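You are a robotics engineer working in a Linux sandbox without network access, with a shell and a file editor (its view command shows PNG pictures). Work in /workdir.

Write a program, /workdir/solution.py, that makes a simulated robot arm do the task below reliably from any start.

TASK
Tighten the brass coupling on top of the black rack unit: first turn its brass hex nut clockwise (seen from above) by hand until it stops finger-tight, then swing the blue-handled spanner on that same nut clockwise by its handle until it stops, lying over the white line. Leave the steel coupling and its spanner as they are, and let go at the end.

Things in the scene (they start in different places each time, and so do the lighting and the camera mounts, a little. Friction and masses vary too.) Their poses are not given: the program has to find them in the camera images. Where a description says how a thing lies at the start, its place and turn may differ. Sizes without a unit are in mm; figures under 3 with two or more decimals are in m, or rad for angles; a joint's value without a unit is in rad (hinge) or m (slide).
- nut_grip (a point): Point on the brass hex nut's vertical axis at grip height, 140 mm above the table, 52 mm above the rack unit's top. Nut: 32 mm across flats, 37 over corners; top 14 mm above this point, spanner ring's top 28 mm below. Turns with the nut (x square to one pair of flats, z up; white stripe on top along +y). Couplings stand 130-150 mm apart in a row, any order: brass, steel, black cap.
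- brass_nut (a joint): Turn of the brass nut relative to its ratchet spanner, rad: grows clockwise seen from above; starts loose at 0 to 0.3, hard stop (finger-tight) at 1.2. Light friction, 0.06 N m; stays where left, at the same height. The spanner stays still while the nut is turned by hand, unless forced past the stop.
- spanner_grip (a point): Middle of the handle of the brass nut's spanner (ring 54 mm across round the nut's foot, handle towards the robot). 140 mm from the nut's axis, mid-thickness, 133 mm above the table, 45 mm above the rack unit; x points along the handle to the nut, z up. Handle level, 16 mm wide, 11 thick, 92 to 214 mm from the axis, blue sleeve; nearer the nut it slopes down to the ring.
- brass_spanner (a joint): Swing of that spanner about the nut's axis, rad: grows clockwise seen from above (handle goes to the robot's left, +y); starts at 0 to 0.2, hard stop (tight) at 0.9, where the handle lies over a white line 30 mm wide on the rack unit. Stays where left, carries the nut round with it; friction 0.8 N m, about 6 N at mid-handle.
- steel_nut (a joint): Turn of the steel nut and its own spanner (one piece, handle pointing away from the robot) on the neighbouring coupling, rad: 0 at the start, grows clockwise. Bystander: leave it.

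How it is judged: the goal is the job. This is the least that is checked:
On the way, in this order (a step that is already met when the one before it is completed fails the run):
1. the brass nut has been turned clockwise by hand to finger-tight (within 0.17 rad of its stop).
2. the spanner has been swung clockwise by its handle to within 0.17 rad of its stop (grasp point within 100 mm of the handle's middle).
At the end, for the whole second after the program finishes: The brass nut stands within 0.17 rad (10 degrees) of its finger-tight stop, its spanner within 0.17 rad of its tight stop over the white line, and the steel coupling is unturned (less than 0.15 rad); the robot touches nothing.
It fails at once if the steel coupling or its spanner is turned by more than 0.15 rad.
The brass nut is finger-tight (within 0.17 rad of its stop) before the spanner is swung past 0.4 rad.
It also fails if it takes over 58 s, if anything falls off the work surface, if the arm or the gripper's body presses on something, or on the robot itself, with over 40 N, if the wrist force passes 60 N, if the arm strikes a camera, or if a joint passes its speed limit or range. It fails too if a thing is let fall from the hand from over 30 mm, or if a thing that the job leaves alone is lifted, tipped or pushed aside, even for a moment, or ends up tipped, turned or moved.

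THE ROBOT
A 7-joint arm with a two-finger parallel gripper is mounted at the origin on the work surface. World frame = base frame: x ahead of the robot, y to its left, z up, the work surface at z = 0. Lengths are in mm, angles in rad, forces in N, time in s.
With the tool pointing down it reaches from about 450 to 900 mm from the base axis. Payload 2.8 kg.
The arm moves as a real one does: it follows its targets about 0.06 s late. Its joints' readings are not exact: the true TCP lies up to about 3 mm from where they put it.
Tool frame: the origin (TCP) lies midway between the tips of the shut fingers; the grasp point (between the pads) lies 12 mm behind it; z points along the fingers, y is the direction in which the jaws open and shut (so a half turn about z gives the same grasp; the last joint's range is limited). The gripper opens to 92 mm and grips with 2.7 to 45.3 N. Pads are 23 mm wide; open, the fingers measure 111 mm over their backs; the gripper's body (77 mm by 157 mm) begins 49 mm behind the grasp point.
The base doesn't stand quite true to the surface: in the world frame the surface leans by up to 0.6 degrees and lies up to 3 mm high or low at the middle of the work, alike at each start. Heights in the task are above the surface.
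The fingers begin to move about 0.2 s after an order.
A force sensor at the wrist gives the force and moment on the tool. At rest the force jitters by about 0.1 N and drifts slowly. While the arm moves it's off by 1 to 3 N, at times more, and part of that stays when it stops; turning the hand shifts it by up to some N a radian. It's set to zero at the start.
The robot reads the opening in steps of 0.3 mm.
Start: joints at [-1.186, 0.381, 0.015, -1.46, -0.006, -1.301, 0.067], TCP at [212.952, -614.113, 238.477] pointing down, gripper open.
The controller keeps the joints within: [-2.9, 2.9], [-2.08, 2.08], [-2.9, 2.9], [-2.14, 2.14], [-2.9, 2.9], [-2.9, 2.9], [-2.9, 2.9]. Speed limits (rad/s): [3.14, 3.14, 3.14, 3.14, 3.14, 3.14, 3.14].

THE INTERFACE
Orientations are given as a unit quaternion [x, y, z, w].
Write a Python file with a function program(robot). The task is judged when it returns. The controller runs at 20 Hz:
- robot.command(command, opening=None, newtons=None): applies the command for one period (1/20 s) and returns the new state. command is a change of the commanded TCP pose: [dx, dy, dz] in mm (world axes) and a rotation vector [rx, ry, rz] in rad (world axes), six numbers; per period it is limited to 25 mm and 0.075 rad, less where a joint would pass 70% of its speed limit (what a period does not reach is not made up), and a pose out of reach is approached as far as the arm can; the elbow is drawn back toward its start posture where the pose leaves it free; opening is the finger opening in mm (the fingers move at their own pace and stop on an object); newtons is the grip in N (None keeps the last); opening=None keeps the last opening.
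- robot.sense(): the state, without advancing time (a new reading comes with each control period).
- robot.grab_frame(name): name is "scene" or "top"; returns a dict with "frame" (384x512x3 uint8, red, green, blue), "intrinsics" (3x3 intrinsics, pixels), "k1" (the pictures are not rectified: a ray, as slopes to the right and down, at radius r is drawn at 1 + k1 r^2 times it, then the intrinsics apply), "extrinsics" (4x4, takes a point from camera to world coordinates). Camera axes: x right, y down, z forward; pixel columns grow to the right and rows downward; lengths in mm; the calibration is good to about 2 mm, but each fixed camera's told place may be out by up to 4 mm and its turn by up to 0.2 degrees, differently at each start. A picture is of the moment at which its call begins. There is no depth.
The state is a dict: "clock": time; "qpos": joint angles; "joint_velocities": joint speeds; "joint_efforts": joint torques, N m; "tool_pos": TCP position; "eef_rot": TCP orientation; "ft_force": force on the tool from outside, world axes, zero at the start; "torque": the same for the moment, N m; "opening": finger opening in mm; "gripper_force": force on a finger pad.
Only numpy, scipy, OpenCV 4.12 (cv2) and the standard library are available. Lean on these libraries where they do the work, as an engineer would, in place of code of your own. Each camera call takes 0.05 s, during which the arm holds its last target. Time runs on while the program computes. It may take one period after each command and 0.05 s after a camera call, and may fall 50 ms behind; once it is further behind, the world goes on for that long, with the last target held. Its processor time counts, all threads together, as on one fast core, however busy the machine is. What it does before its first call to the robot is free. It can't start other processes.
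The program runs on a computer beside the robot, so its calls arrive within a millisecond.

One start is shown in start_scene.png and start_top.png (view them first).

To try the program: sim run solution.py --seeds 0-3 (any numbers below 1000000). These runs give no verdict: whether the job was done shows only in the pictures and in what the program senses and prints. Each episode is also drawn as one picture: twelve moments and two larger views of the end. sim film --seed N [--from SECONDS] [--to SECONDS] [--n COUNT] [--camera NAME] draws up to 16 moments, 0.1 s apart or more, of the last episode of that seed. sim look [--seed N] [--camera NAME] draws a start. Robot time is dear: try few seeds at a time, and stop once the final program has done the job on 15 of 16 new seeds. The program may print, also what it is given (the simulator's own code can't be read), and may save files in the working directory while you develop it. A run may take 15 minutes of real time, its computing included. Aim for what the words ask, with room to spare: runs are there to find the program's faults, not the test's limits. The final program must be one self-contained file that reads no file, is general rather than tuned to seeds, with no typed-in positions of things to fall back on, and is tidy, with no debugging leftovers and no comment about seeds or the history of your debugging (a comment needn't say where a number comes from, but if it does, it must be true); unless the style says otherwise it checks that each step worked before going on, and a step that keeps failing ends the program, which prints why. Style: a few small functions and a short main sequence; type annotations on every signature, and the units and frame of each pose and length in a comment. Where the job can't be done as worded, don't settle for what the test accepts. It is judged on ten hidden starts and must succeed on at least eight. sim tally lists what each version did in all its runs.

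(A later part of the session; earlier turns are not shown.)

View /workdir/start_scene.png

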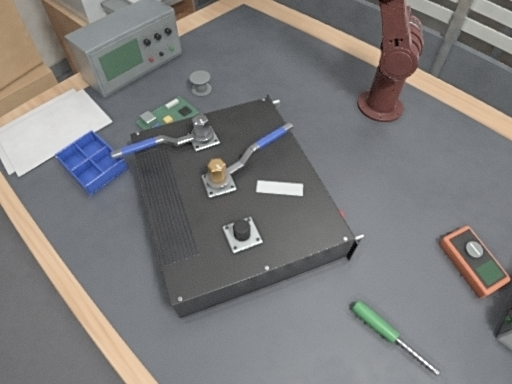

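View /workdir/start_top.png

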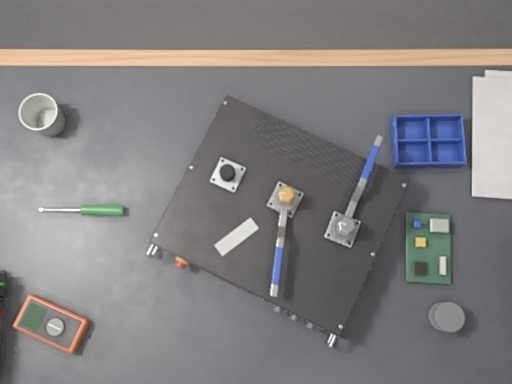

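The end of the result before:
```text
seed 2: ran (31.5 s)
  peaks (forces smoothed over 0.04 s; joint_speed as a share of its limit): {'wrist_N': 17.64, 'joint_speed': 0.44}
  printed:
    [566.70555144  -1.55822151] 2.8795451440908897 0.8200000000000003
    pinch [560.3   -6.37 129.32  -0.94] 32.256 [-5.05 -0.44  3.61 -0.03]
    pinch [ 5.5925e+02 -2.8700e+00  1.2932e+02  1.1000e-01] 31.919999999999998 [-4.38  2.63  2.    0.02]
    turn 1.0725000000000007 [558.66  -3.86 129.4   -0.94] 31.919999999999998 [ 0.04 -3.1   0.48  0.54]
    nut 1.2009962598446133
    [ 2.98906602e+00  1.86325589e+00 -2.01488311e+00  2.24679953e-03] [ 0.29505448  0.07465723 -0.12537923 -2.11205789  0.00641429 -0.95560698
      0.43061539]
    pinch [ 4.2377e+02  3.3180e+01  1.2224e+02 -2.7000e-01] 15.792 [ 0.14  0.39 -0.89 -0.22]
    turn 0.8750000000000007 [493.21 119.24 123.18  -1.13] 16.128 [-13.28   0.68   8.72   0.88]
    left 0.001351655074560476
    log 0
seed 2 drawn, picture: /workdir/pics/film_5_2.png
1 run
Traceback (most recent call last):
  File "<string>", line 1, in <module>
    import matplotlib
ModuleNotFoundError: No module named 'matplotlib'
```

View /workdir/pics/film_5_2.png

```bash
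cd /workdir; cat > pl.py <<'E'
import pickle,sys,numpy as np
from scipy.spatial.transform import Rotation as R
L,_=pickle.load(open(f'logs/{sys.argv[1]}.pkl','rb'))
t0,t1,n=float(sys.argv[2]),float(sys.argv[3]),int(sys.argv[4])
c=L[0]['tool_pos']+np.cumsum([s['cmd'][:3] for s in L],0)
f=lambda v,p:' '.join(p%x for x in v)
for i,s in enumerate(L):
    if t0<=s['clock']<=t1 and i%n==0:
        r=R.from_quat(s['eef_rot']);x=r.apply([1,0,0]);z=r.apply([0,0,1])
        print('%5.2f'%s['clock'],f(s['tool_pos'],'%6.1f'),'|',f(c[i]-s['tool_pos'],'%5.1f'),'| %6.3f'%np.arctan2(x[1],x[0]),f(z[:2]*1e3,'%3.0f'),'|',f(s['ft_force'],'%5.1f'),'%5.2f'%s['torque'][2],'| %4.1f %4.1f'%(s['opening'],s['gripper_force']),'q4 %.2f'%s['qpos'][3])
E
python3 pl.py 0 2.5 28 2
```

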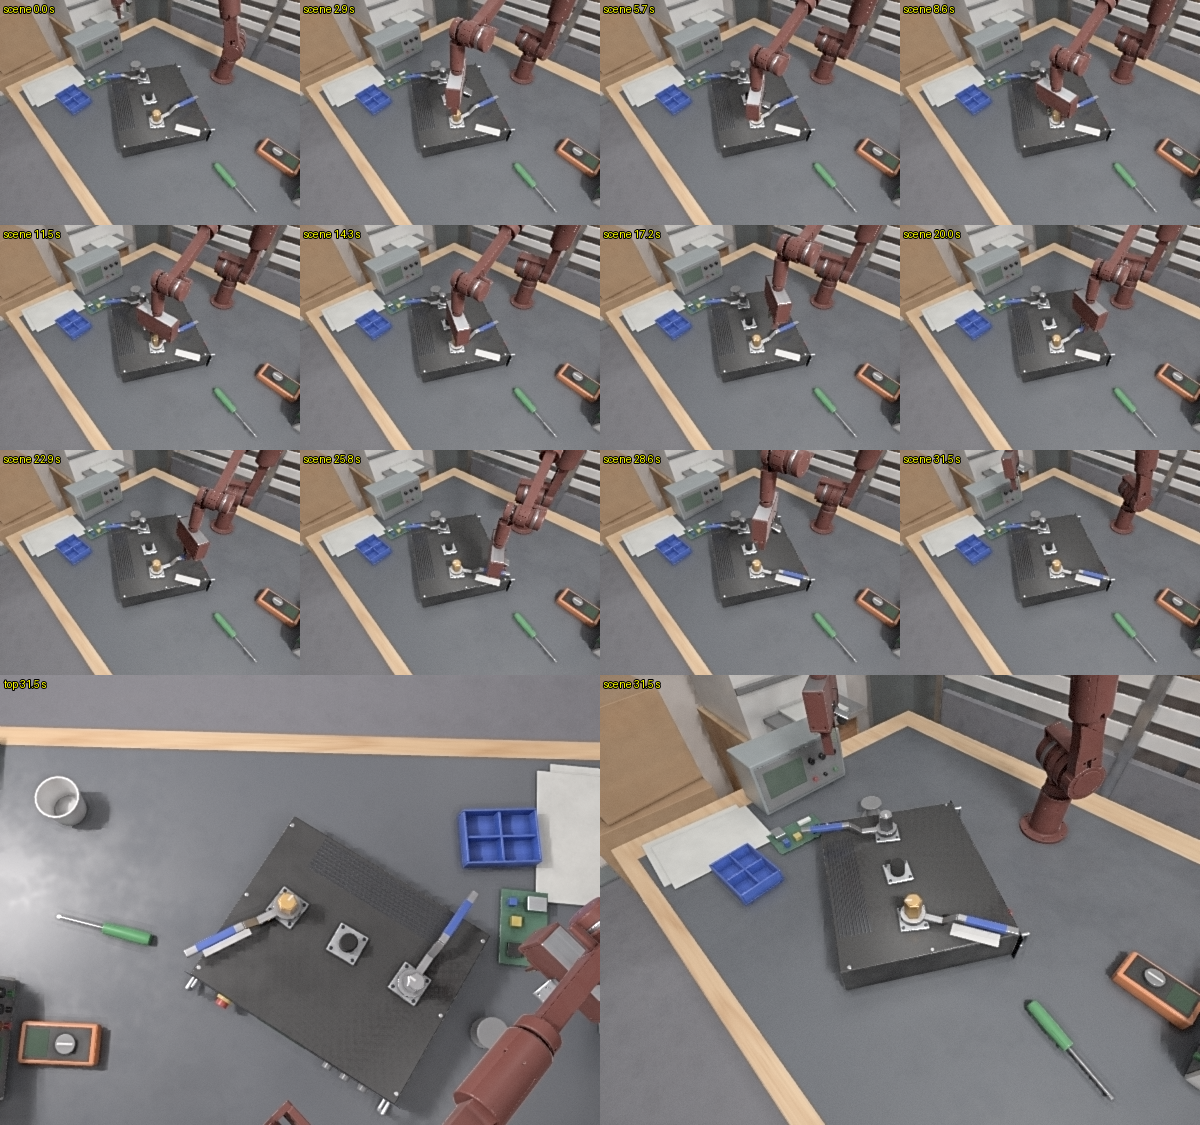

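```text
 2.50  566.5  -17.0  202.9 |   1.4   4.1  -2.2 | -0.938   1  -4 |  -0.1   0.3  -0.1 -0.02 | 69.9  0.0 q4 -1.76
 2.60  565.2   -6.1  202.1 |   1.8   1.6  -1.9 | -0.933   0  -3 |   0.1   0.5   0.2 -0.00 | 69.9  0.0 q4 -1.76
 2.70  564.3   -1.7  201.7 |   2.4   0.1  -1.7 | -0.933  -0  -3 |  -0.1   0.3   0.1 -0.00 | 69.9  0.0 q4 -1.77
 2.80  563.5   -2.2  201.6 |   3.2   0.6  -1.6 | -0.936  -1  -4 |  -0.1   0.2  -0.2 -0.01 | 69.9  0.0 q4 -1.77
 2.90  562.7   -3.4  201.5 |   4.0   1.8  -1.5 | -0.938  -1  -4 |  -0.2   0.1  -0.1 -0.01 | 69.9  0.0 q4 -1.77
 3.00  562.3   -3.8  201.4 |   4.4   2.2  -1.4 | -0.939  -3  -4 |   0.1   0.1   0.1  0.00 | 69.9  0.0 q4 -1.76
 3.10  562.8   -3.8  201.5 |   3.9   2.3  -1.5 | -0.939  -2  -4 |   0.0   0.2  -0.2 -0.00 | 69.9  0.0 q4 -1.76
 3.20  563.1   -3.8  201.5 |   3.5   2.2  -1.4 | -0.939  -2  -4 |   0.1   0.1   0.0  0.00 | 69.9  0.0 q4 -1.76
 3.30  563.6   -3.6  200.8 |   3.1   2.1  -3.2 | -0.938  -1  -4 |   0.2  -0.1   0.3 -0.01 | 69.9  0.0 q4 -1.76
 3.40  564.7   -3.5  197.8 |   2.0   2.0  -6.8 | -0.938  -0  -4 |   0.1   0.0   0.7  0.01 | 69.9  0.0 q4 -1.76
 3.50  566.0   -3.3  189.7 |   0.7   1.7  -8.3 | -0.938   4  -3 |   0.2   0.2   0.6 -0.01 | 69.9  0.0 q4 -1.77
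 3.60  565.0   -3.3  178.4 |   1.7   1.7  -8.4 | -0.938   1  -3 |  -0.1   0.0   0.4 -0.00 | 69.9  0.0 q4 -1.78
 3.70  564.4   -3.2  166.1 |   2.3   1.7  -8.0 | -0.938  -1  -3 |   0.0  -0.3   0.3  0.00 | 69.9  0.0 q4 -1.79
 3.80  564.2   -3.1  154.0 |   2.5   1.6  -7.3 | -0.938  -1  -3 |   0.2   0.5   0.6 -0.01 | 69.9  0.0 q4 -1.80
 3.90  563.9   -3.1  143.2 |   2.8   1.5  -6.0 | -0.938  -2  -3 |  -0.1   0.3   0.1 -0.01 | 69.9  0.0 q4 -1.81
 4.00  563.8   -3.2  134.8 |   2.9   1.6  -4.3 | -0.938  -2  -3 |   0.4   0.6  -0.2  0.00 | 69.9  0.0 q4 -1.82
 4.10  563.7   -3.5  130.1 |   3.0   1.9  -2.0 | -0.938  -2  -4 |   0.2  -0.1  -0.4 -0.01 | 69.9  0.0 q4 -1.83
 4.20  563.6   -3.6  129.1 |   3.1   2.0  -1.1 | -0.938  -2  -4 |  -0.1   0.0   0.2 -0.00 | 69.9  0.0 q4 -1.83
 4.30  563.1   -3.6  128.9 |   3.6   2.0  -0.8 | -0.938  -3  -4 |   0.3  -0.1   0.1 -0.01 | 69.9  0.0 q4 -1.83
 4.40  562.6   -3.5  128.5 |   4.1   2.0  -0.5 | -0.938  -4  -4 |   0.2   0.2  -0.0  0.02 | 69.9  0.0 q4 -1.83
 4.50  562.5   -3.5  128.5 |   4.2   2.0  -0.4 | -0.938  -4  -4 |   0.1   0.5   0.3 -0.00 | 69.9  0.0 q4 -1.82
 4.60  563.0   -3.5  128.8 |   3.7   1.9  -0.8 | -0.938  -3  -4 |   0.2   0.2   0.3 -0.01 | 69.9  0.0 q4 -1.82
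 4.70  563.4   -3.4  129.1 |   3.3   1.9  -1.0 | -0.938  -2  -4 |   0.1   0.1   0.3 -0.01 | 69.9  0.0 q4 -1.82
 4.80  563.6   -3.4  129.2 |   3.1   1.8  -1.2 | -0.938  -2  -4 |   0.2   0.2   0.2 -0.00 | 54.1  0.0 q4 -1.82
 4.90  560.2   -6.3  129.3 |   6.5   4.8  -1.2 | -0.940 -12  -5 |  -4.5   1.8   1.2 -0.00 | 32.3 14.5 q4 -1.82
 5.00  560.2   -6.4  129.3 |   6.3   4.7  -1.2 | -0.941 -11  -5 |  -4.1  -0.8   2.2 -0.02 | 32.3 14.8 q4 -1.82
 5.10  560.2   -6.4  129.3 |   6.2   4.6  -1.2 | -0.941 -10  -5 |  -4.9  -0.2   3.8 -0.01 | 32.3 14.8 q4 -1.82
 5.20  560.2   -6.4  129.3 |   6.0   4.5  -1.2 | -0.941 -10  -5 |  -5.0   0.2   3.5 -0.01 | 32.3 14.8 q4 -1.82
 5.30  560.2   -6.4  129.3 |   5.9   4.4  -1.2 | -0.940  -9  -5 |  -5.1   0.0   3.7 -0.02 | 32.3 14.8 q4 -1.82
 5.40  560.2   -6.4  129.3 |   5.8   4.3  -1.2 | -0.940  -9  -5 |  -4.9  -0.1   3.5 -0.01 | 32.3 14.8 q4 -1.82
 5.50  560.2   -6.4  129.3 |   5.6   4.2  -1.2 | -0.940  -9  -5 |  -5.0  -0.1   3.5 -0.02 | 32.3 14.8 q4 -1.82
 5.60  560.2   -6.4  129.3 |   5.5   4.1  -1.2 | -0.940  -8  -5 |  -4.9   0.0   3.6 -0.00 | 32.3 14.8 q4 -1.82
 5.70  560.2   -6.4  129.3 |   5.3   4.0  -1.2 | -0.940  -8  -5 |  -4.9  -0.1   3.9 -0.02 | 32.3 14.8 q4 -1.82
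 5.80  560.3   -6.4  129.3 |   5.2   3.9  -1.2 | -0.940  -8  -5 |  -4.9  -0.2   3.8 -0.01 | 32.3 14.8 q4 -1.82
 5.90  560.3   -6.4  129.3 |   5.0   3.8  -1.2 | -0.940  -7  -5 |  -5.0   0.1   3.8 -0.02 | 32.3 14.8 q4 -1.82
 6.00  560.3   -6.4  129.3 |   4.9   3.7  -1.2 | -0.940  -7  -5 |  -4.9  -0.0   3.7 -0.03 | 32.3 14.8 q4 -1.82
 6.10  560.3   -6.4  129.3 |   4.8   3.6  -1.2 | -0.940  -7  -5 |  -4.9   0.0   3.9 -0.01 | 32.3 14.8 q4 -1.82
 6.20  560.3   -6.4  129.3 |   4.6   3.5  -1.2 | -0.940  -6  -4 |  -4.8   0.1   3.8  0.00 | 32.3 14.8 q4 -1.82
 6.30  560.3   -6.4  129.3 |   4.5   3.4  -1.2 | -0.940  -6  -4 |  -4.9  -0.1   3.9 -0.01 | 32.3 14.8 q4 -1.82
 6.40  560.3   -6.4  129.3 |   4.3   3.3  -1.2 | -0.940  -6  -4 |  -5.2  -0.2   4.0 -0.01 | 32.3 14.8 q4 -1.81
 6.50  560.3   -6.4  129.3 |   4.2   3.2  -1.3 | -0.941  -5  -4 |  -5.1  -0.3   3.7  0.00 | 32.3 14.8 q4 -1.81
 6.60  560.3   -6.4  129.3 |   4.0   3.1  -1.3 | -0.941  -5  -4 |  -5.2  -0.4   3.8 -0.01 | 32.3 14.8 q4 -1.81
 6.70  560.3   -6.4  129.3 |   3.9   3.0  -1.3 | -0.941  -5  -4 |  -4.8  -0.3   3.8 -0.01 | 32.3 14.8 q4 -1.81
 6.80  560.3   -6.4  129.3 |   3.7   2.8  -1.3 | -0.941  -4  -4 |  -4.8  -0.3   3.7 -0.02 | 32.3 14.8 q4 -1.81
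 6.90  560.3   -6.4  129.3 |   3.6   2.7  -1.3 | -0.940  -4  -4 |  -4.9  -0.3   3.8 -0.02 | 32.3 14.8 q4 -1.81
 7.00  560.3   -6.4  129.3 |   3.5   2.6  -1.3 | -0.940  -3  -4 |  -4.9  -0.2   3.7 -0.03 | 32.3 14.8 q4 -1.81
 7.10  560.3   -6.4  129.3 |   3.4   2.6  -1.3 | -0.940  -3  -4 |  -5.1  -0.3   3.7 -0.04 | 32.3 14.8 q4 -1.81
 7.20  560.3   -6.4  129.4 |   3.4   2.6  -1.3 | -0.940  -3  -4 |  -4.9  -0.5   3.9 -0.05 | 32.3 14.8 q4 -1.81
 7.30  564.3   -3.8  129.6 |  -0.6   0.0  -1.6 | -0.936   8  -2 |   0.2   0.1   0.6  0.01 | 48.0  0.0 q4 -1.81
 7.40  563.6   -2.0  129.6 |   0.2  -1.7  -1.5 | -0.933   5  -2 |  -0.0   0.3  -0.0  0.00 | 58.5  0.0 q4 -1.81
 7.50  562.6   -3.4  129.6 |   1.1  -0.4  -1.5 | -0.928   3  -3 |   0.1  -0.0   0.0  0.00 | 59.8  0.0 q4 -1.81
 7.60  562.4   -4.0  129.6 |   1.4   0.2  -1.5 | -0.895   2  -3 |   0.2  -0.1   0.4 -0.01 | 60.1  0.0 q4 -1.81
 7.70  562.8   -4.2  129.4 |   0.9   0.5  -1.4 | -0.830   1  -2 |   0.1   0.4  -0.2  0.00 | 60.1  0.0 q4 -1.81
 7.80  563.6   -4.1  129.1 |   0.2   0.4  -1.1 | -0.741   2  -2 |  -0.3   0.2   0.4 -0.00 | 60.1  0.0 q4 -1.81
 7.90  563.5   -4.1  129.0 |   0.3   0.4  -0.9 | -0.633   2  -3 |  -0.8  -0.2  -0.0 -0.02 | 60.1  0.0 q4 -1.81
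 8.00  563.5   -4.1  128.9 |   0.3   0.4  -0.8 | -0.513   2  -2 |   0.1   0.4   0.5 -0.00 | 60.1  0.0 q4 -1.82
 8.10  563.5   -4.1  128.9 |   0.3   0.4  -0.8 | -0.389   3  -2 |   0.5   0.3   1.0  0.00 | 60.1  0.0 q4 -1.82
 8.20  563.5   -4.1  128.9 |   0.3   0.4  -0.8 | -0.263   3  -2 |   0.1   0.4   0.3 -0.01 | 60.1  0.0 q4 -1.82
 8.30  563.5   -4.1  128.9 |   0.3   0.4  -0.8 | -0.146   4  -2 |  -0.2   1.0   0.1 -0.00 | 60.1  0.0 q4 -1.82
 8.40  563.5   -4.1  128.9 |   0.3   0.4  -0.8 | -0.045   4  -2 |   0.3   0.8  -0.0  0.01 | 60.1  0.0 q4 -1.83
 8.50  563.5   -4.1  128.9 |   0.3   0.4  -0.8 |  0.036   4  -2 |   0.1   0.3  -0.2  0.00 | 60.1  0.0 q4 -1.83
 8.60  563.5   -4.2  128.9 |   0.3   0.4  -0.8 |  0.090   4  -1 |   0.1   0.6  -0.3  0.01 | 60.1  0.0 q4 -1.83
 8.70  563.4   -4.1  128.9 |   0.4   0.4  -0.8 |  0.111   4  -2 |   0.0   0.7  -0.0 -0.01 | 60.1  0.0 q4 -1.83
 8.80  562.8   -4.7  129.0 |   1.0   1.0  -0.9 |  0.113   4  -3 |  -0.1   0.6   0.0  0.00 | 60.1  0.0 q4 -1.83
 8.90  562.1   -5.3  129.2 |   1.7   1.6  -1.1 |  0.111   4  -3 |   0.0   0.8  -0.1  0.00 | 60.1  0.0 q4 -1.83
 9.00  561.5   -5.6  129.3 |   2.2   1.9  -1.2 |  0.110   3  -3 |  -0.1   0.8  -0.1 -0.01 | 60.1  0.0 q4 -1.83
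 9.10  561.0   -5.7  129.3 |   2.7   2.0  -1.2 |  0.110   3  -3 |  -0.1   0.8  -0.1  0.00 | 60.1  0.0 q4 -1.83
 9.20  560.6   -5.7  129.3 |   3.2   2.0  -1.3 |  0.110   2  -3 |  -0.1   0.8  -0.1  0.00 | 60.1  0.0 q4 -1.83
 9.30  560.2   -5.7  129.4 |   3.6   2.0  -1.3 |  0.109   2  -3 |  -0.1   0.6  -0.2 -0.00 | 54.4  0.0 q4 -1.83
 9.40  559.2   -3.1  129.3 |   4.6  -0.6  -1.2 |  0.103  -0   2 |  -1.4  11.1   2.0 -0.00 | 32.3  4.9 q4 -1.83
 9.50  559.2   -2.9  129.3 |   4.6  -0.5  -1.3 |  0.107  -0  -0 |  -0.2   4.1  -1.3 -0.06 | 31.9 15.0 q4 -1.83
 9.60  559.2   -2.9  129.3 |   4.5  -0.4  -1.3 |  0.109  -1  -1 |  -0.4   4.4  -1.4 -0.07 | 31.9 15.1 q4 -1.83
 9.70  559.2   -2.9  129.3 |   4.5  -0.2  -1.3 |  0.110  -2  -2 |  -0.9   5.2  -1.0 -0.06 | 31.9 15.1 q4 -1.83
 9.80  559.2   -3.0  129.3 |   4.5  -0.0  -1.3 |  0.110  -2  -2 |  -2.2   5.7   0.4 -0.07 | 31.9 15.1 q4 -1.83
 9.90  559.2   -2.9  129.3 |   4.5   0.2  -1.3 |  0.110  -2  -2 |  -2.3   5.6   0.3 -0.07 | 31.9 15.1 q4 -1.82
10.00  559.2   -2.9  129.3 |   4.4   0.4  -1.3 |  0.110  -2  -2 |  -2.2   5.4   0.3 -0.04 | 31.9 15.1 q4 -1.82
10.10  559.2   -2.9  129.3 |   4.4   0.6  -1.3 |  0.110  -2  -2 |  -2.6   5.4   0.3 -0.03 | 31.9 15.1 q4 -1.82
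10.20  559.2   -2.9  129.3 |   4.4   0.8  -1.3 |  0.110  -2  -2 |  -2.5   5.1   0.5 -0.03 | 31.9 15.1 q4 -1.82
10.30  559.2   -2.9  129.3 |   4.4   0.9  -1.3 |  0.110  -2  -2 |  -2.6   5.0   0.5 -0.02 | 31.9 15.1 q4 -1.82
10.40  559.2   -2.9  129.3 |   4.3   1.1  -1.3 |  0.110  -2  -3 |  -3.0   5.0   0.7 -0.02 | 31.9 15.1 q4 -1.82
10.50  559.2   -2.9  129.3 |   4.3   1.3  -1.3 |  0.110  -1  -3 |  -3.0   4.8   0.8 -0.02 | 31.9 15.1 q4 -1.82
10.60  559.2   -2.9  129.3 |   4.3   1.4  -1.3 |  0.110  -1  -3 |  -3.2   4.7   0.9  0.00 | 31.9 15.1 q4 -1.82
10.70  559.2   -2.9  129.3 |   4.3   1.6  -1.3 |  0.110  -1  -3 |  -3.1   4.7   0.9 -0.00 | 31.9 15.1 q4 -1.82
10.80  559.2   -2.9  129.3 |   4.2   1.8  -1.3 |  0.110  -1  -3 |  -3.5   4.4   1.3  0.01 | 31.9 15.1 q4 -1.82
10.90  559.2   -2.9  129.3 |   4.2   1.9  -1.3 |  0.110  -1  -3 |  -3.6   4.3   1.3  0.02 | 31.9 15.1 q4 -1.82
11.00  559.2   -2.9  129.3 |   4.2   2.1  -1.3 |  0.110  -1  -3 |  -3.7   4.2   1.3  0.00 | 31.9 15.1 q4 -1.82
11.10  559.2   -2.9  129.3 |   4.2   2.2  -1.3 |  0.110  -1  -3 |  -3.9   4.1   1.4 -0.01 | 31.9 15.1 q4 -1.82
11.20  559.2   -2.9  129.3 |   4.2   2.4  -1.3 |  0.110  -1  -4 |  -4.0   4.0   1.7  0.01 | 31.9 15.1 q4 -1.82
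11.30  559.2   -2.9  129.3 |   4.1   2.5  -1.3 |  0.110  -1  -4 |  -4.3   3.7   1.7  0.00 | 31.9 15.2 q4 -1.82
11.40  559.2   -2.9  129.3 |   4.1   2.6  -1.3 |  0.110  -1  -4 |  -4.0   3.5   1.6  0.01 | 31.9 15.2 q4 -1.82
11.50  559.2   -2.9  129.3 |   4.1   2.7  -1.3 |  0.110  -1  -4 |  -4.5   3.1   1.8 -0.00 | 31.9 15.2 q4 -1.82
11.60  559.3   -2.8  129.3 |   4.1   2.8  -1.3 |  0.110  -1  -4 |  -4.8   3.0   1.9  0.01 | 31.9 35.2 q4 -1.82
11.70  559.3   -2.8  129.3 |   4.1   2.8  -1.3 |  0.110  -1  -4 |  -4.7   3.0   1.9 -0.01 | 31.9 35.2 q4 -1.82
11.80  559.3   -2.8  129.3 |   4.1   2.8  -1.3 |  0.110  -1  -4 |  -4.9   3.3   1.9 -0.00 | 31.9 35.2 q4 -1.82
11.90  559.3   -2.8  129.3 |   4.1   2.8  -1.3 |  0.110  -1  -4 |  -4.8   3.0   2.1 -0.01 | 31.9 35.2 q4 -1.82
12.00  559.3   -2.8  129.3 |   4.1   2.8  -1.3 |  0.110  -0  -4 |  -4.6   3.0   2.0  0.00 | 31.9 35.2 q4 -1.82
12.10  559.3   -2.8  129.3 |   3.9   2.9  -1.2 |  0.110  -0  -4 |  -4.2   2.9   1.5  0.02 | 31.9 35.2 q4 -1.82
12.20  559.3   -2.8  129.3 |   3.7   2.9  -1.1 |  0.100   0  -4 |  -4.5   2.3   1.4  0.05 | 31.9 35.2 q4 -1.82
12.30  559.3   -2.8  129.3 |   3.6   3.0  -1.1 |  0.082   0  -4 |  -4.4   1.9   1.1  0.07 | 31.9 35.2 q4 -1.82
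12.40  559.3   -2.9  129.3 |   3.4   3.1  -1.1 |  0.057   1  -4 |  -4.3   1.5   0.8  0.06 | 31.9 35.2 q4 -1.81
12.50  559.3   -2.9  129.4 |   3.2   3.1  -1.0 |  0.027   1  -4 |  -3.9   0.3  -0.2  0.07 | 31.9 35.2 q4 -1.81
12.60  559.3   -2.9  129.4 |   3.1   3.1  -1.1 | -0.003   1  -4 |  -3.9  -0.1  -0.8  0.05 | 31.9 35.2 q4 -1.81
12.70  559.3   -2.9  129.4 |   2.9   3.1  -1.1 | -0.034   2  -4 |  -3.3  -0.2  -0.5  0.06 | 31.9 35.2 q4 -1.81
12.80  559.3   -3.0  129.4 |   2.8   3.1  -1.1 | -0.064   2  -4 |  -2.8   0.6  -1.4  0.06 | 31.9 35.2 q4 -1.81
12.90  559.3   -3.0  129.4 |   2.7   3.2  -1.2 | -0.094   2  -4 |  -2.8   0.4  -1.8  0.06 | 31.9 35.2 q4 -1.81
13.00  559.3   -3.0  129.4 |   2.6   3.2  -1.3 | -0.124   2  -4 |  -2.1   0.1  -2.2  0.07 | 31.9 35.1 q4 -1.81
13.10  559.3   -3.1  129.4 |   2.5   3.2  -1.3 | -0.154   2  -4 |  -1.5  -0.2  -2.3  0.07 | 31.9 35.1 q4 -1.81
13.20  559.2   -3.1  129.4 |   2.5   3.2  -1.4 | -0.184   2  -5 |  -1.3  -1.0  -2.7  0.06 | 31.9 35.2 q4 -1.81
13.30  559.2   -3.1  129.4 |   2.4   3.1  -1.5 | -0.214   2  -5 |  -1.4  -1.1  -2.3  0.07 | 31.9 35.2 q4 -1.81
13.40  559.2   -3.1  129.4 |   2.4   3.0  -1.6 | -0.244   2  -5 |  -0.9  -2.1  -2.2  0.08 | 31.9 35.1 q4 -1.81
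13.50  559.2   -3.2  129.4 |   2.4   3.0  -1.7 | -0.274   2  -5 |  -0.7  -2.1  -2.0  0.07 | 31.9 35.1 q4 -1.81
13.60  559.2   -3.2  129.4 |   2.3   2.9  -1.8 | -0.304   2  -5 |  -1.0  -2.4  -1.8  0.07 | 31.9 35.1 q4 -1.81
13.70  559.2   -3.3  129.4 |   2.3   2.8  -1.8 | -0.334   2  -5 |  -0.7  -2.3  -1.5  0.08 | 31.9 35.1 q4 -1.81
13.80  559.2   -3.3  129.4 |   2.3   2.7  -1.9 | -0.364   2  -5 |  -0.8  -2.2  -0.8  0.05 | 31.9 35.1 q4 -1.81
13.90  559.2   -3.3  129.4 |   2.3   2.6  -1.9 | -0.394   2  -5 |  -0.3  -2.0  -0.4  0.05 | 31.9 35.1 q4 -1.80
14.00  559.1   -3.4  129.4 |   2.3   2.6  -1.9 | -0.424   2  -5 |  -0.5  -2.4  -0.4  0.08 | 31.9 35.1 q4 -1.80
14.10  559.1   -3.4  129.4 |   2.3   2.5  -1.9 | -0.453   2  -5 |   0.2  -2.3   0.1  0.08 | 31.9 35.1 q4 -1.80
14.20  559.1   -3.4  129.4 |   2.3   2.4  -1.9 | -0.483   2  -4 |  -0.1  -2.3   0.5  0.06 | 31.9 35.1 q4 -1.80
14.30  559.1   -3.5  129.4 |   2.4   2.3  -1.9 | -0.513   1  -4 |   0.2  -2.0   0.8  0.06 | 31.9 35.1 q4 -1.80
14.40  559.0   -3.5  129.4 |   2.4   2.2  -1.8 | -0.543   1  -4 |   0.2  -2.7   0.9  0.07 | 31.9 35.1 q4 -1.80
14.50  559.0   -3.5  129.4 |   2.4   2.1  -1.8 | -0.573   1  -4 |   0.1  -2.7   1.3  0.07 | 31.9 35.0 q4 -1.80
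14.60  559.0   -3.6  129.4 |   2.5   2.0  -1.7 | -0.603   1  -4 |   0.2  -2.3   1.7  0.07 | 31.9 35.0 q4 -1.80
14.70  559.0   -3.6  129.4 |   2.5   1.9  -1.7 | -0.633   1  -4 |   0.5  -2.5   1.8  0.05 | 31.9 35.0 q4 -1.80
14.80  558.9   -3.6  129.4 |   2.5   1.8  -1.6 | -0.662   0  -4 |   0.1  -2.5   1.7  0.07 | 31.9 35.0 q4 -1.80
14.90  558.9   -3.6  129.4 |   2.6   1.7  -1.5 | -0.692   0  -4 |   0.4  -2.3   1.9  0.07 | 31.9 35.0 q4 -1.80
15.00  558.9   -3.7  129.4 |   2.6   1.6  -1.4 | -0.722  -0  -4 |   0.2  -2.1   1.9  0.06 | 31.9 35.0 q4 -1.80
15.10  558.9   -3.7  129.4 |   2.7   1.6  -1.4 | -0.752  -0  -4 |  -0.2  -1.7   1.9  0.05 | 31.9 35.0 q4 -1.80
15.20  558.8   -3.7  129.4 |   2.7   1.5  -1.3 | -0.782  -1  -4 |   0.5  -1.8   1.5  0.06 | 31.9 35.0 q4 -1.80
15.30  558.8   -3.8  129.4 |   2.7   1.4  -1.2 | -0.812  -1  -4 |   0.3  -2.0   1.6  0.07 | 31.9 35.0 q4 -1.80
15.40  558.8   -3.8  129.4 |   2.8   1.3  -1.2 | -0.842  -1  -4 |   0.4  -2.2   1.7  0.06 | 31.9 35.0 q4 -1.80
15.50  558.7   -3.8  129.4 |   2.8   1.2  -1.1 | -0.871  -1  -4 |   0.1  -2.0   1.3  0.07 | 31.9 35.0 q4 -1.80
15.60  558.7   -3.8  129.4 |   2.9   1.1  -1.1 | -0.901  -2  -3 |   0.0  -2.5   1.0  0.05 | 31.9 35.0 q4 -1.80
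15.70  558.7   -3.9  129.4 |   2.9   1.0  -1.0 | -0.931  -2  -3 |   0.4  -2.3   0.9  0.07 | 31.9 35.0 q4 -1.80
15.80  558.7   -3.9  129.4 |   2.9   1.0  -1.0 | -0.945  -3  -6 |  -0.0  -2.3   0.4  0.82 | 31.9 35.0 q4 -1.80
15.90  558.7   -3.9  129.4 |   2.9   1.0  -1.0 | -0.954  -3  -5 |   0.1  -1.9   0.3  0.81 | 31.9 35.0 q4 -1.80
16.00  558.7   -2.7  129.1 |   2.9  -0.2  -0.7 | -0.972  -3  -1 |  -0.1  -0.6  -0.5 -0.00 | 37.6  0.0 q4 -1.80
16.10  559.0   -0.7  129.0 |   2.6  -2.2  -0.6 | -0.966  -2  -1 |  -0.2   0.3  -0.0 -0.01 | 55.8  0.0 q4 -1.80
16.20  559.7   -1.3  129.0 |   1.9  -1.6   1.1 | -0.964  -1  -2 |   0.1  -0.0  -0.1 -0.01 | 59.5  0.0 q4 -1.80
16.30  557.7   -2.7  133.6 |   3.9  -0.2   7.8 | -0.964  -6  -3 |   0.4   0.4  -0.7  0.01 | 59.8  0.0 q4 -1.79
16.40  557.0   -3.7  149.0 |   4.6   0.8  10.4 | -0.964  -8  -3 |   0.6  -0.2  -0.4  0.01 | 60.1  0.0 q4 -1.78
16.50  558.6   -4.0  168.6 |   3.0   1.1   9.9 | -0.964  -2  -3 |   0.4  -0.4  -0.2  0.00 | 60.1  0.0 q4 -1.76
16.60  559.4   -4.1  187.0 |   2.2   1.2   6.8 | -0.964   1  -3 |   0.0  -0.4   0.6  0.01 | 60.1  0.0 q4 -1.74
16.70  559.5   -4.2  199.2 |   2.1   1.4   0.9 | -0.964   1  -3 |  -0.3   0.1   1.0  0.00 | 60.1  0.0 q4 -1.72
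16.80  558.5   -4.1  202.2 |  -2.0   3.0  -2.1 | -0.957   2  -3 |   0.0  -0.0   0.3 -0.01 | 60.1  0.0 q4 -1.72
16.90  549.5   -4.0  202.3 |  -6.7   7.5  -2.2 | -0.913   1  -4 |   0.5  -1.4   1.6 -0.00 | 60.1  0.0 q4 -1.75
17.00  533.0    1.4  202.3 |  -9.8   8.3  -2.2 | -0.829   1  -3 |   1.3  -0.6  -0.4 -0.01 | 51.7  0.0 q4 -1.79
17.10  511.7    8.1  202.5 | -11.4   8.4  -2.5 | -0.719   1  -3 |   0.9   1.7  -0.2 -0.01 | 50.1  0.0 q4 -1.84
17.20  488.2   14.9  202.8 | -11.6   7.7  -2.7 | -0.597   2  -3 |  -0.6   0.2  -0.4  0.01 | 50.1  0.0 q4 -1.89
17.30  464.6   22.1  203.0 |  -9.8   5.6  -2.9 | -0.474   1  -3 |   0.1   0.5   0.5  0.00 | 50.1  0.0 q4 -1.94
17.40  443.5   26.7  203.1 |  -5.9   4.5  -3.1 | -0.369  -2  -4 |  -0.4   0.9   0.2  0.01 | 50.1  0.0 q4 -1.98
17.50  429.5   29.6  203.3 |  -1.7   3.5  -3.2 | -0.298  -1  -3 |  -0.5   0.4  -0.5  0.00 | 50.1  0.0 q4 -2.01
17.60  423.9   31.3  203.2 |   2.5   2.1  -3.2 | -0.267   0  -3 |  -0.2   0.5   0.4 -0.00 | 50.1  0.0 q4 -2.02
17.70  423.9   31.9  202.8 |   2.5   1.5  -2.8 | -0.263   2  -3 |   0.1   0.5  -0.1  0.00 | 50.1  0.0 q4 -2.02
17.80  424.0   31.7  202.6 |   2.3   1.6  -2.6 | -0.263   3  -3 |   0.1   0.4   0.1 -0.01 | 50.1  0.0 q4 -2.03
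17.90  423.8   31.6  202.5 |   2.5   1.7  -2.4 | -0.263   3  -3 |  -0.2   0.6   0.1 -0.01 | 50.1  0.0 q4 -2.03
18.00  423.7   31.6  202.2 |   2.7   1.8  -2.1 | -0.263   2  -3 |   0.1   0.5   0.1 -0.00 | 50.1  0.0 q4 -2.03
18.10  423.6   31.6  201.8 |   2.7   1.8  -2.3 | -0.264   2  -4 |   0.0   0.7   0.1 -0.00 | 50.1  0.0 q4 -2.03
18.20  423.8   31.6  199.6 |   2.6   1.7  -4.3 | -0.264   2  -4 |   0.1   0.4   0.6 -0.00 | 50.1  0.0 q4 -2.03
18.30  423.9   31.5  193.6 |   2.4   1.8  -5.9 | -0.264   3  -4 |  -0.0   0.8   0.6 -0.00 | 50.1  0.0 q4 -2.04
18.40  424.0   31.4  184.7 |   2.3   2.0  -6.9 | -0.264   3  -5 |   0.1   0.5   0.1 -0.00 | 50.1  0.0 q4 -2.05
18.50  424.1   31.4  173.9 |   2.3   2.0  -7.4 | -0.264   3  -4 |   0.3   1.4  -0.2 -0.01 | 50.1  0.0 q4 -2.06
18.60  424.0   31.5  162.2 |   2.3   1.9  -7.5 | -0.264   3  -4 |   0.1   0.5  -0.3 -0.00 | 50.1  0.0 q4 -2.07
18.70  423.8   31.5  150.4 |   2.6   1.9  -7.1 | -0.264   2  -4 |   0.1   0.2   0.4 -0.00 | 50.1  0.0 q4 -2.09
18.80  423.6   31.5  139.7 |   2.8   1.9  -6.3 | -0.264   1  -4 |   0.3   0.8   0.2 -0.00 | 50.1  0.0 q4 -2.10
18.90  423.5   31.5  130.8 |   2.9   1.9  -4.9 | -0.264   1  -4 |   0.1   0.6  -0.4 -0.01 | 50.1  0.0 q4 -2.11
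19.00  423.4   31.5  124.7 |   2.9   1.9  -3.1 | -0.264   1  -4 |   0.0   0.7  -0.7 -0.01 | 50.1  0.0 q4 -2.11
19.10  423.4   31.5  122.3 |   2.9   1.8  -1.3 | -0.264   1  -4 |  -0.1   0.5  -0.2 -0.01 | 50.1  0.0 q4 -2.11
19.20  423.5   31.6  122.3 |   2.9   1.8  -1.2 | -0.264   1  -4 |  -0.2   0.6   0.0 -0.00 | 50.1  0.0 q4 -2.11
19.30  423.5   31.6  122.3 |   2.8   1.8  -1.2 | -0.264   1  -4 |   0.1   0.6   0.1 -0.01 | 50.1  0.0 q4 -2.11
19.40  423.5   31.6  122.3 |   2.8   1.8  -1.2 | -0.264   1  -4 |   0.1   0.6   0.1 -0.02 | 50.1  0.0 q4 -2.11
19.50  423.5   31.6  122.3 |   2.8   1.8  -1.2 | -0.264   1  -4 |   0.0   0.6  -0.1 -0.01 | 50.1  0.0 q4 -2.11
19.60  423.5   31.6  122.3 |   2.8   1.8  -1.2 | -0.264   1  -4 |  -0.1   0.7  -0.0  0.01 | 50.1  0.0 q4 -2.11
19.70  423.5   31.6  122.3 |   2.8   1.8  -1.2 | -0.264   1  -4 |   0.0   0.6  -0.1 -0.01 | 44.4  0.0 q4 -2.11
19.80  423.6   31.9  122.3 |   2.8   1.5  -1.2 | -0.265   1  -3 |   1.4   3.8  -0.3  0.01 | 22.2  2.0 q4 -2.11
19.90  423.8   33.2  122.2 |   2.6   0.4  -1.2 | -0.268   2  -1 |   2.0   4.2  -1.3  0.00 | 15.8 30.0 q4 -2.11
20.00  423.8   33.2  122.2 |   2.7   0.5  -1.2 | -0.268   2  -1 |   2.2   4.0  -1.3 -0.00 | 15.8 30.0 q4 -2.11
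20.10  423.8   33.2  122.2 |   2.7   0.7  -1.2 | -0.268   2  -1 |   2.0   4.9  -1.5 -0.04 | 15.8 30.0 q4 -2.11
20.20  423.8   33.2  122.3 |   2.8   0.9  -1.2 | -0.267   2  -1 |   2.3   5.3  -1.8 -0.08 | 15.8 30.0 q4 -2.11
20.30  423.8   33.2  122.3 |   2.8   1.1  -1.2 | -0.267   2  -2 |   2.2   5.0  -1.9 -0.10 | 15.8 30.0 q4 -2.11
20.40  423.8   33.2  122.3 |   2.9   1.3  -1.2 | -0.267   2  -2 |   2.5   5.1  -2.2 -0.09 | 15.8 30.0 q4 -2.11
20.50  423.8   33.2  122.3 |   2.9   1.5  -1.2 | -0.267   2  -2 |   2.6   4.9  -2.6 -0.09 | 15.8 30.0 q4 -2.11
20.60  423.8   33.1  122.3 |   3.0   1.7  -1.2 | -0.267   2  -2 |   2.6   4.7  -2.7 -0.09 | 15.8 30.0 q4 -2.11
20.70  423.8   33.1  122.3 |   3.0   1.8  -1.2 | -0.267   2  -3 |   3.0   4.6  -2.6 -0.14 | 15.8 30.0 q4 -2.11
20.80  423.8   33.1  122.2 |   3.1   2.0  -1.2 | -0.266   1  -3 |   3.2   4.2  -1.8 -0.16 | 15.8 30.0 q4 -2.11
20.90  423.8   33.1  122.3 |   3.1   2.2  -1.2 | -0.266   1  -4 |   3.1   3.7  -1.8 -0.18 | 15.8 30.0 q4 -2.11
21.00  423.8   33.1  122.2 |   3.2   2.3  -1.2 | -0.266   1  -4 |   3.0   3.6  -1.8 -0.20 | 15.8 30.0 q4 -2.11
21.10  423.8   33.1  122.2 |   3.2   2.5  -1.2 | -0.266   1  -4 |   2.9   3.2  -1.8 -0.21 | 15.8 30.0 q4 -2.11
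21.20  423.8   33.2  122.2 |   3.2   2.6  -1.2 | -0.266   0  -4 |   2.4   2.5  -1.8 -0.22 | 15.8 30.0 q4 -2.11
21.30  423.8   33.2  122.3 |   3.3   2.7  -1.2 | -0.266   0  -5 |   2.1   2.2  -1.6 -0.20 | 15.8 30.0 q4 -2.11
21.40  423.8   33.2  122.2 |   3.3   2.7  -1.2 | -0.266   0  -5 |   2.0   1.5  -1.5 -0.23 | 15.8 30.0 q4 -2.11
21.50  423.8   33.2  122.2 |   3.3   2.8  -1.2 | -0.266   0  -5 |   1.8   1.1  -1.4 -0.22 | 15.8 30.0 q4 -2.11
21.60  423.8   33.2  122.2 |   3.3   2.8  -1.2 | -0.266  -0  -5 |   1.2   1.0  -1.0 -0.21 | 15.8 30.0 q4 -2.11
21.70  423.8   33.2  122.2 |   3.3   2.8  -1.2 | -0.266  -0  -5 |   1.0   0.9  -0.9 -0.22 | 15.8 30.0 q4 -2.11
21.80  423.8   33.2  122.2 |   3.3   2.8  -1.2 | -0.266  -0  -5 |   0.5   0.9  -0.9 -0.22 | 15.8 30.0 q4 -2.11
21.90  423.8   33.2  122.2 |   3.3   2.9  -1.2 | -0.266  -0  -5 |   0.2   0.9  -0.9 -0.23 | 15.8 30.0 q4 -2.11
22.00  423.8   33.2  122.2 |   3.4   3.0  -1.2 | -0.266  -0  -5 |  -0.1   0.8  -0.4 -0.21 | 15.8 30.0 q4 -2.11
22.10  423.8   33.2  122.2 |   3.6   3.9  -1.2 | -0.268  -1  -5 |  -0.6  -0.5  -0.1 -0.00 | 15.8 30.0 q4 -2.11
22.20  423.8   33.2  122.2 |   4.0   5.3  -1.2 | -0.272  -1  -6 |  -0.9  -0.9  -0.3  0.31 | 15.8 30.0 q4 -2.11
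22.30  424.0   34.2  122.3 |   4.4   6.4  -1.3 | -0.283  -3  -9 |  -0.8  -1.8  -0.8  0.50 | 15.8 30.1 q4 -2.11
22.40  425.0   37.4  122.3 |   4.4   5.8  -1.3 | -0.305  -2  -8 |  -0.7  -2.9  -0.3  0.38 | 15.8 30.1 q4 -2.11
22.50  425.9   40.5  122.3 |   4.3   5.2  -1.4 | -0.327  -2  -7 |  -1.2  -3.1  -0.4  0.32 | 15.8 30.0 q4 -2.10
22.60  427.0   43.5  122.3 |   4.2   4.7  -1.4 | -0.349  -2  -6 |  -1.7  -3.7   0.7  0.26 | 15.8 30.0 q4 -2.10
22.70  428.0   46.3  122.3 |   4.2   4.3  -1.4 | -0.370  -2  -6 |  -2.3  -3.3   1.9  0.22 | 15.8 30.0 q4 -2.10
22.80  429.1   49.0  122.4 |   4.1   4.0  -1.3 | -0.390  -1  -5 |  -3.0  -3.7   1.9  0.17 | 15.8 30.0 q4 -2.10
22.90  430.2   51.6  122.4 |   4.0   3.8  -1.3 | -0.410  -1  -5 |  -3.2  -3.8   2.1  0.15 | 15.8 30.0 q4 -2.09
23.00  431.3   54.1  122.4 |   4.0   3.6  -1.2 | -0.430  -1  -5 |  -3.9  -3.8   2.5  0.11 | 15.8 30.0 q4 -2.09
23.10  432.5   56.6  122.4 |   3.9   3.4  -1.1 | -0.450  -1  -4 |  -3.6  -3.4   2.4  0.11 | 15.8 30.0 q4 -2.09
23.20  433.7   59.0  122.5 |   3.9   3.3  -1.1 | -0.470  -0  -4 |  -3.1  -3.2   2.1  0.15 | 15.8 30.0 q4 -2.09
23.30  434.9   61.4  122.5 |   3.9   3.2  -1.0 | -0.489  -0  -4 |  -3.1  -3.3   1.5  0.15 | 15.8 30.0 q4 -2.08
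23.40  436.2   63.8  122.5 |   3.9   3.1  -1.0 | -0.509  -1  -4 |  -2.9  -2.9   1.0  0.17 | 15.8 30.0 q4 -2.08
23.50  437.5   66.2  122.5 |   3.9   3.0  -1.0 | -0.528  -1  -4 |  -3.1  -3.3   1.0  0.19 | 15.8 30.0 q4 -2.08
23.60  438.9   68.5  122.6 |   3.9   2.9  -1.0 | -0.548  -1  -4 |  -2.7  -3.1   0.4  0.22 | 15.8 30.0 q4 -2.07
23.70  440.3   70.8  122.6 |   3.9   2.8  -1.0 | -0.568  -1  -4 |  -2.7  -2.9   0.2  0.22 | 15.8 30.0 q4 -2.07
23.80  441.8   73.1  122.6 |   4.0   2.7  -1.1 | -0.588  -1  -4 |  -2.6  -2.8   0.2  0.25 | 15.8 30.0 q4 -2.06
23.90  443.3   75.3  122.7 |   4.0   2.6  -1.1 | -0.608  -1  -4 |  -3.2  -2.4  -0.3  0.27 | 15.8 30.0 q4 -2.06
24.00  444.9   77.5  122.7 |   4.0   2.5  -1.1 | -0.627  -1  -4 |  -3.0  -2.5  -0.8  0.29 | 15.8 30.0 q4 -2.06
24.10  446.5   79.8  122.7 |   3.9   2.3  -1.2 | -0.648  -1  -3 |  -2.6  -2.2  -0.8  0.30 | 15.8 30.0 q4 -2.05
24.20  448.2   82.0  122.7 |   3.9   2.2  -1.3 | -0.668  -1  -3 |  -2.7  -2.2  -0.2  0.34 | 15.8 30.0 q4 -2.05
24.30  449.9   84.1  122.8 |   3.9   2.0  -1.3 | -0.688  -1  -2 |  -2.7  -1.8  -0.7  0.39 | 15.8 30.0 q4 -2.04
24.40  451.7   86.3  122.8 |   3.9   1.9  -1.4 | -0.708  -1  -3 |  -2.7  -2.0  -0.4  0.36 | 15.8 30.0 q4 -2.04
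24.50  453.5   88.3  122.8 |   3.9   1.8  -1.4 | -0.728  -1  -3 |  -2.7  -2.1   0.0  0.35 | 15.8 30.0 q4 -2.03
24.60  455.3   90.4  122.8 |   3.9   1.6  -1.4 | -0.747  -1  -3 |  -2.7  -1.9   0.2  0.35 | 15.8 30.0 q4 -2.03
24.70  457.2   92.4  122.9 |   3.9   1.5  -1.4 | -0.767  -1  -3 |  -2.8  -2.2  -0.1  0.34 | 15.8 30.0 q4 -2.02
24.80  459.1   94.3  122.9 |   3.9   1.4  -1.4 | -0.787  -1  -3 |  -2.7  -1.6   0.4  0.33 | 15.8 30.0 q4 -2.02
24.90  461.1   96.3  122.9 |   3.9   1.3  -1.5 | -0.806  -1  -3 |  -2.7  -1.6   0.9  0.34 | 15.8 30.0 q4 -2.01
25.00  463.0   98.1  122.9 |   4.0   1.2  -1.4 | -0.826  -1  -3 |  -3.0  -0.5   1.1  0.40 | 15.8 30.0 q4 -2.01
25.10  465.0   99.9  122.9 |   4.0   1.2  -1.4 | -0.846  -1  -3 |  -2.6  -1.5   1.0  0.39 | 15.8 30.0 q4 -2.00
25.20  467.0  101.7  123.0 |   4.0   1.1  -1.4 | -0.865  -1  -3 |  -2.3  -1.1   0.5  0.42 | 15.8 30.1 q4 -2.00
25.30  469.1  103.4  123.0 |   4.1   1.0  -1.4 | -0.885  -1  -3 |  -2.4  -1.2   0.4  0.44 | 15.8 30.1 q4 -1.99
25.40  471.2  105.1  123.0 |   4.1   0.9  -1.4 | -0.905  -1  -3 |  -2.6  -0.2   1.1  0.49 | 15.8 30.1 q4 -1.98
25.50  473.3  106.7  123.0 |   4.2   0.9  -1.4 | -0.925  -1  -3 |  -3.4   0.4   1.6  0.53 | 15.8 30.1 q4 -1.98
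25.60  475.4  108.4  123.1 |   4.2   0.9  -1.4 | -0.945  -2  -2 |  -3.1   1.0   1.6  0.58 | 15.8 30.1 q4 -1.97
25.70  477.6  109.9  123.1 |   4.2   0.9  -1.4 | -0.965  -2  -2 |  -3.5   1.9   1.7  0.63 | 15.8 30.1 q4 -1.97
25.80  479.8  111.4  123.1 |   4.2   0.9  -1.3 | -0.985  -2  -2 |  -3.4   2.7   1.4  0.66 | 15.8 30.2 q4 -1.96
25.90  482.1  112.9  123.2 |   4.2   1.0  -1.3 | -1.005  -2  -2 |  -3.1   3.0   1.0  0.69 | 15.8 30.2 q4 -1.96
26.00  484.4  114.4  123.2 |   4.2   1.0  -1.3 | -1.026  -2  -2 |  -3.1   3.8   1.0  0.72 | 15.8 30.2 q4 -1.95
26.10  486.7  115.8  123.2 |   4.2   1.1  -1.3 | -1.046  -2  -2 |  -3.2   3.7   1.1  0.74 | 15.8 30.2 q4 -1.94
26.20  489.1  117.2  123.2 |   4.2   1.1  -1.3 | -1.066  -2  -2 |  -3.1   4.0   0.4  0.75 | 15.8 30.2 q4 -1.94
26.30  491.5  118.5  123.3 |   4.1   1.2  -1.3 | -1.086  -2  -2 |  -3.1   4.0   0.4  0.75 | 15.8 30.2 q4 -1.93
26.40  493.1  119.4  123.2 |   4.9   1.7  -1.3 | -1.104  -4  -3 |  -7.0   3.1   3.7  0.89 | 15.8 30.4 q4 -1.92
26.50  493.2  119.2  123.2 |   7.1   3.0  -1.0 | -1.126 -10  -5 | -13.2   1.3   8.8  0.87 | 16.1 30.8 q4 -1.92
26.60  493.2  119.2  123.2 |   7.0   3.1  -1.0 | -1.136 -12  -6 | -14.7   0.5   9.9  0.87 | 16.5 31.0 q4 -1.92
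26.70  493.2  119.2  123.2 |   7.0   3.1  -1.0 | -1.137 -12  -6 | -14.7   0.5   9.7  0.87 | 16.5 31.0 q4 -1.92
26.80  499.6  119.4  124.0 |   0.6   2.9  -1.8 | -1.154   5  -2 |   0.8  -0.0   0.9 -0.01 | 32.3  0.0 q4 -1.91
26.90  499.7  118.8  124.1 |   0.6   3.5  -2.0 | -1.153   4  -2 |  -0.1  -0.1  -0.0 -0.01 | 47.7  0.0 q4 -1.91
27.00  498.7  118.3  124.3 |   1.5   4.0   1.5 | -1.150  -0  -4 |  -0.3   0.0  -0.6  0.01 | 49.7  0.0 q4 -1.91
27.10  497.7  118.3  129.4 |   2.6   4.0   6.1 | -1.148  -5  -5 |   0.1   0.4  -0.9 -0.01 | 50.1  0.0 q4 -1.91
27.20  497.8  118.7  141.7 |   2.5   3.6   8.1 | -1.145  -4  -4 |   0.3  -0.2  -1.2  0.00 | 50.1  0.0 q4 -1.90
27.30  498.2  119.0  158.2 |   2.1   3.3   9.0 | -1.144  -2  -4 |   0.2   0.1  -0.4  0.01 | 50.1  0.0 q4 -1.88
27.40  498.2  119.2  176.6 |   2.0   3.0   9.5 | -1.144  -2  -4 |  -0.6   0.2  -0.0 -0.01 | 50.1  0.0 q4 -1.86
27.50  498.2  119.7  195.8 |   2.1   2.6   9.2 | -1.143  -1  -3 |   0.4  -0.0  -0.2  0.01 | 50.1  0.0 q4 -1.84
27.60  498.2  120.2  214.3 |   2.1   2.1   8.1 | -1.142  -1  -3 |  -0.3  -0.8  -0.2  0.00 | 50.1  0.0 q4 -1.81
27.70  498.2  120.5  230.6 |   2.1   1.7   6.2 | -1.141  -1  -3 |   0.0  -0.2   0.3 -0.00 | 50.1  0.0 q4 -1.79
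27.80  498.0  120.7  243.1 |   2.3   1.6   3.4 | -1.140  -1  -3 |   0.5  -0.6   0.2  0.00 | 50.1  0.0 q4 -1.78
27.90  497.9  120.7  250.2 |   2.4   1.6  -0.1 | -1.140  -1  -3 |   0.1   0.0   0.7  0.00 | 50.1  0.0 q4 -1.77
28.00  497.9  119.9  251.5 |   3.7  -0.8  -1.4 | -1.139  -2  -3 |   0.2   0.7  -0.4 -0.01 | 50.1  0.0 q4 -1.76
```

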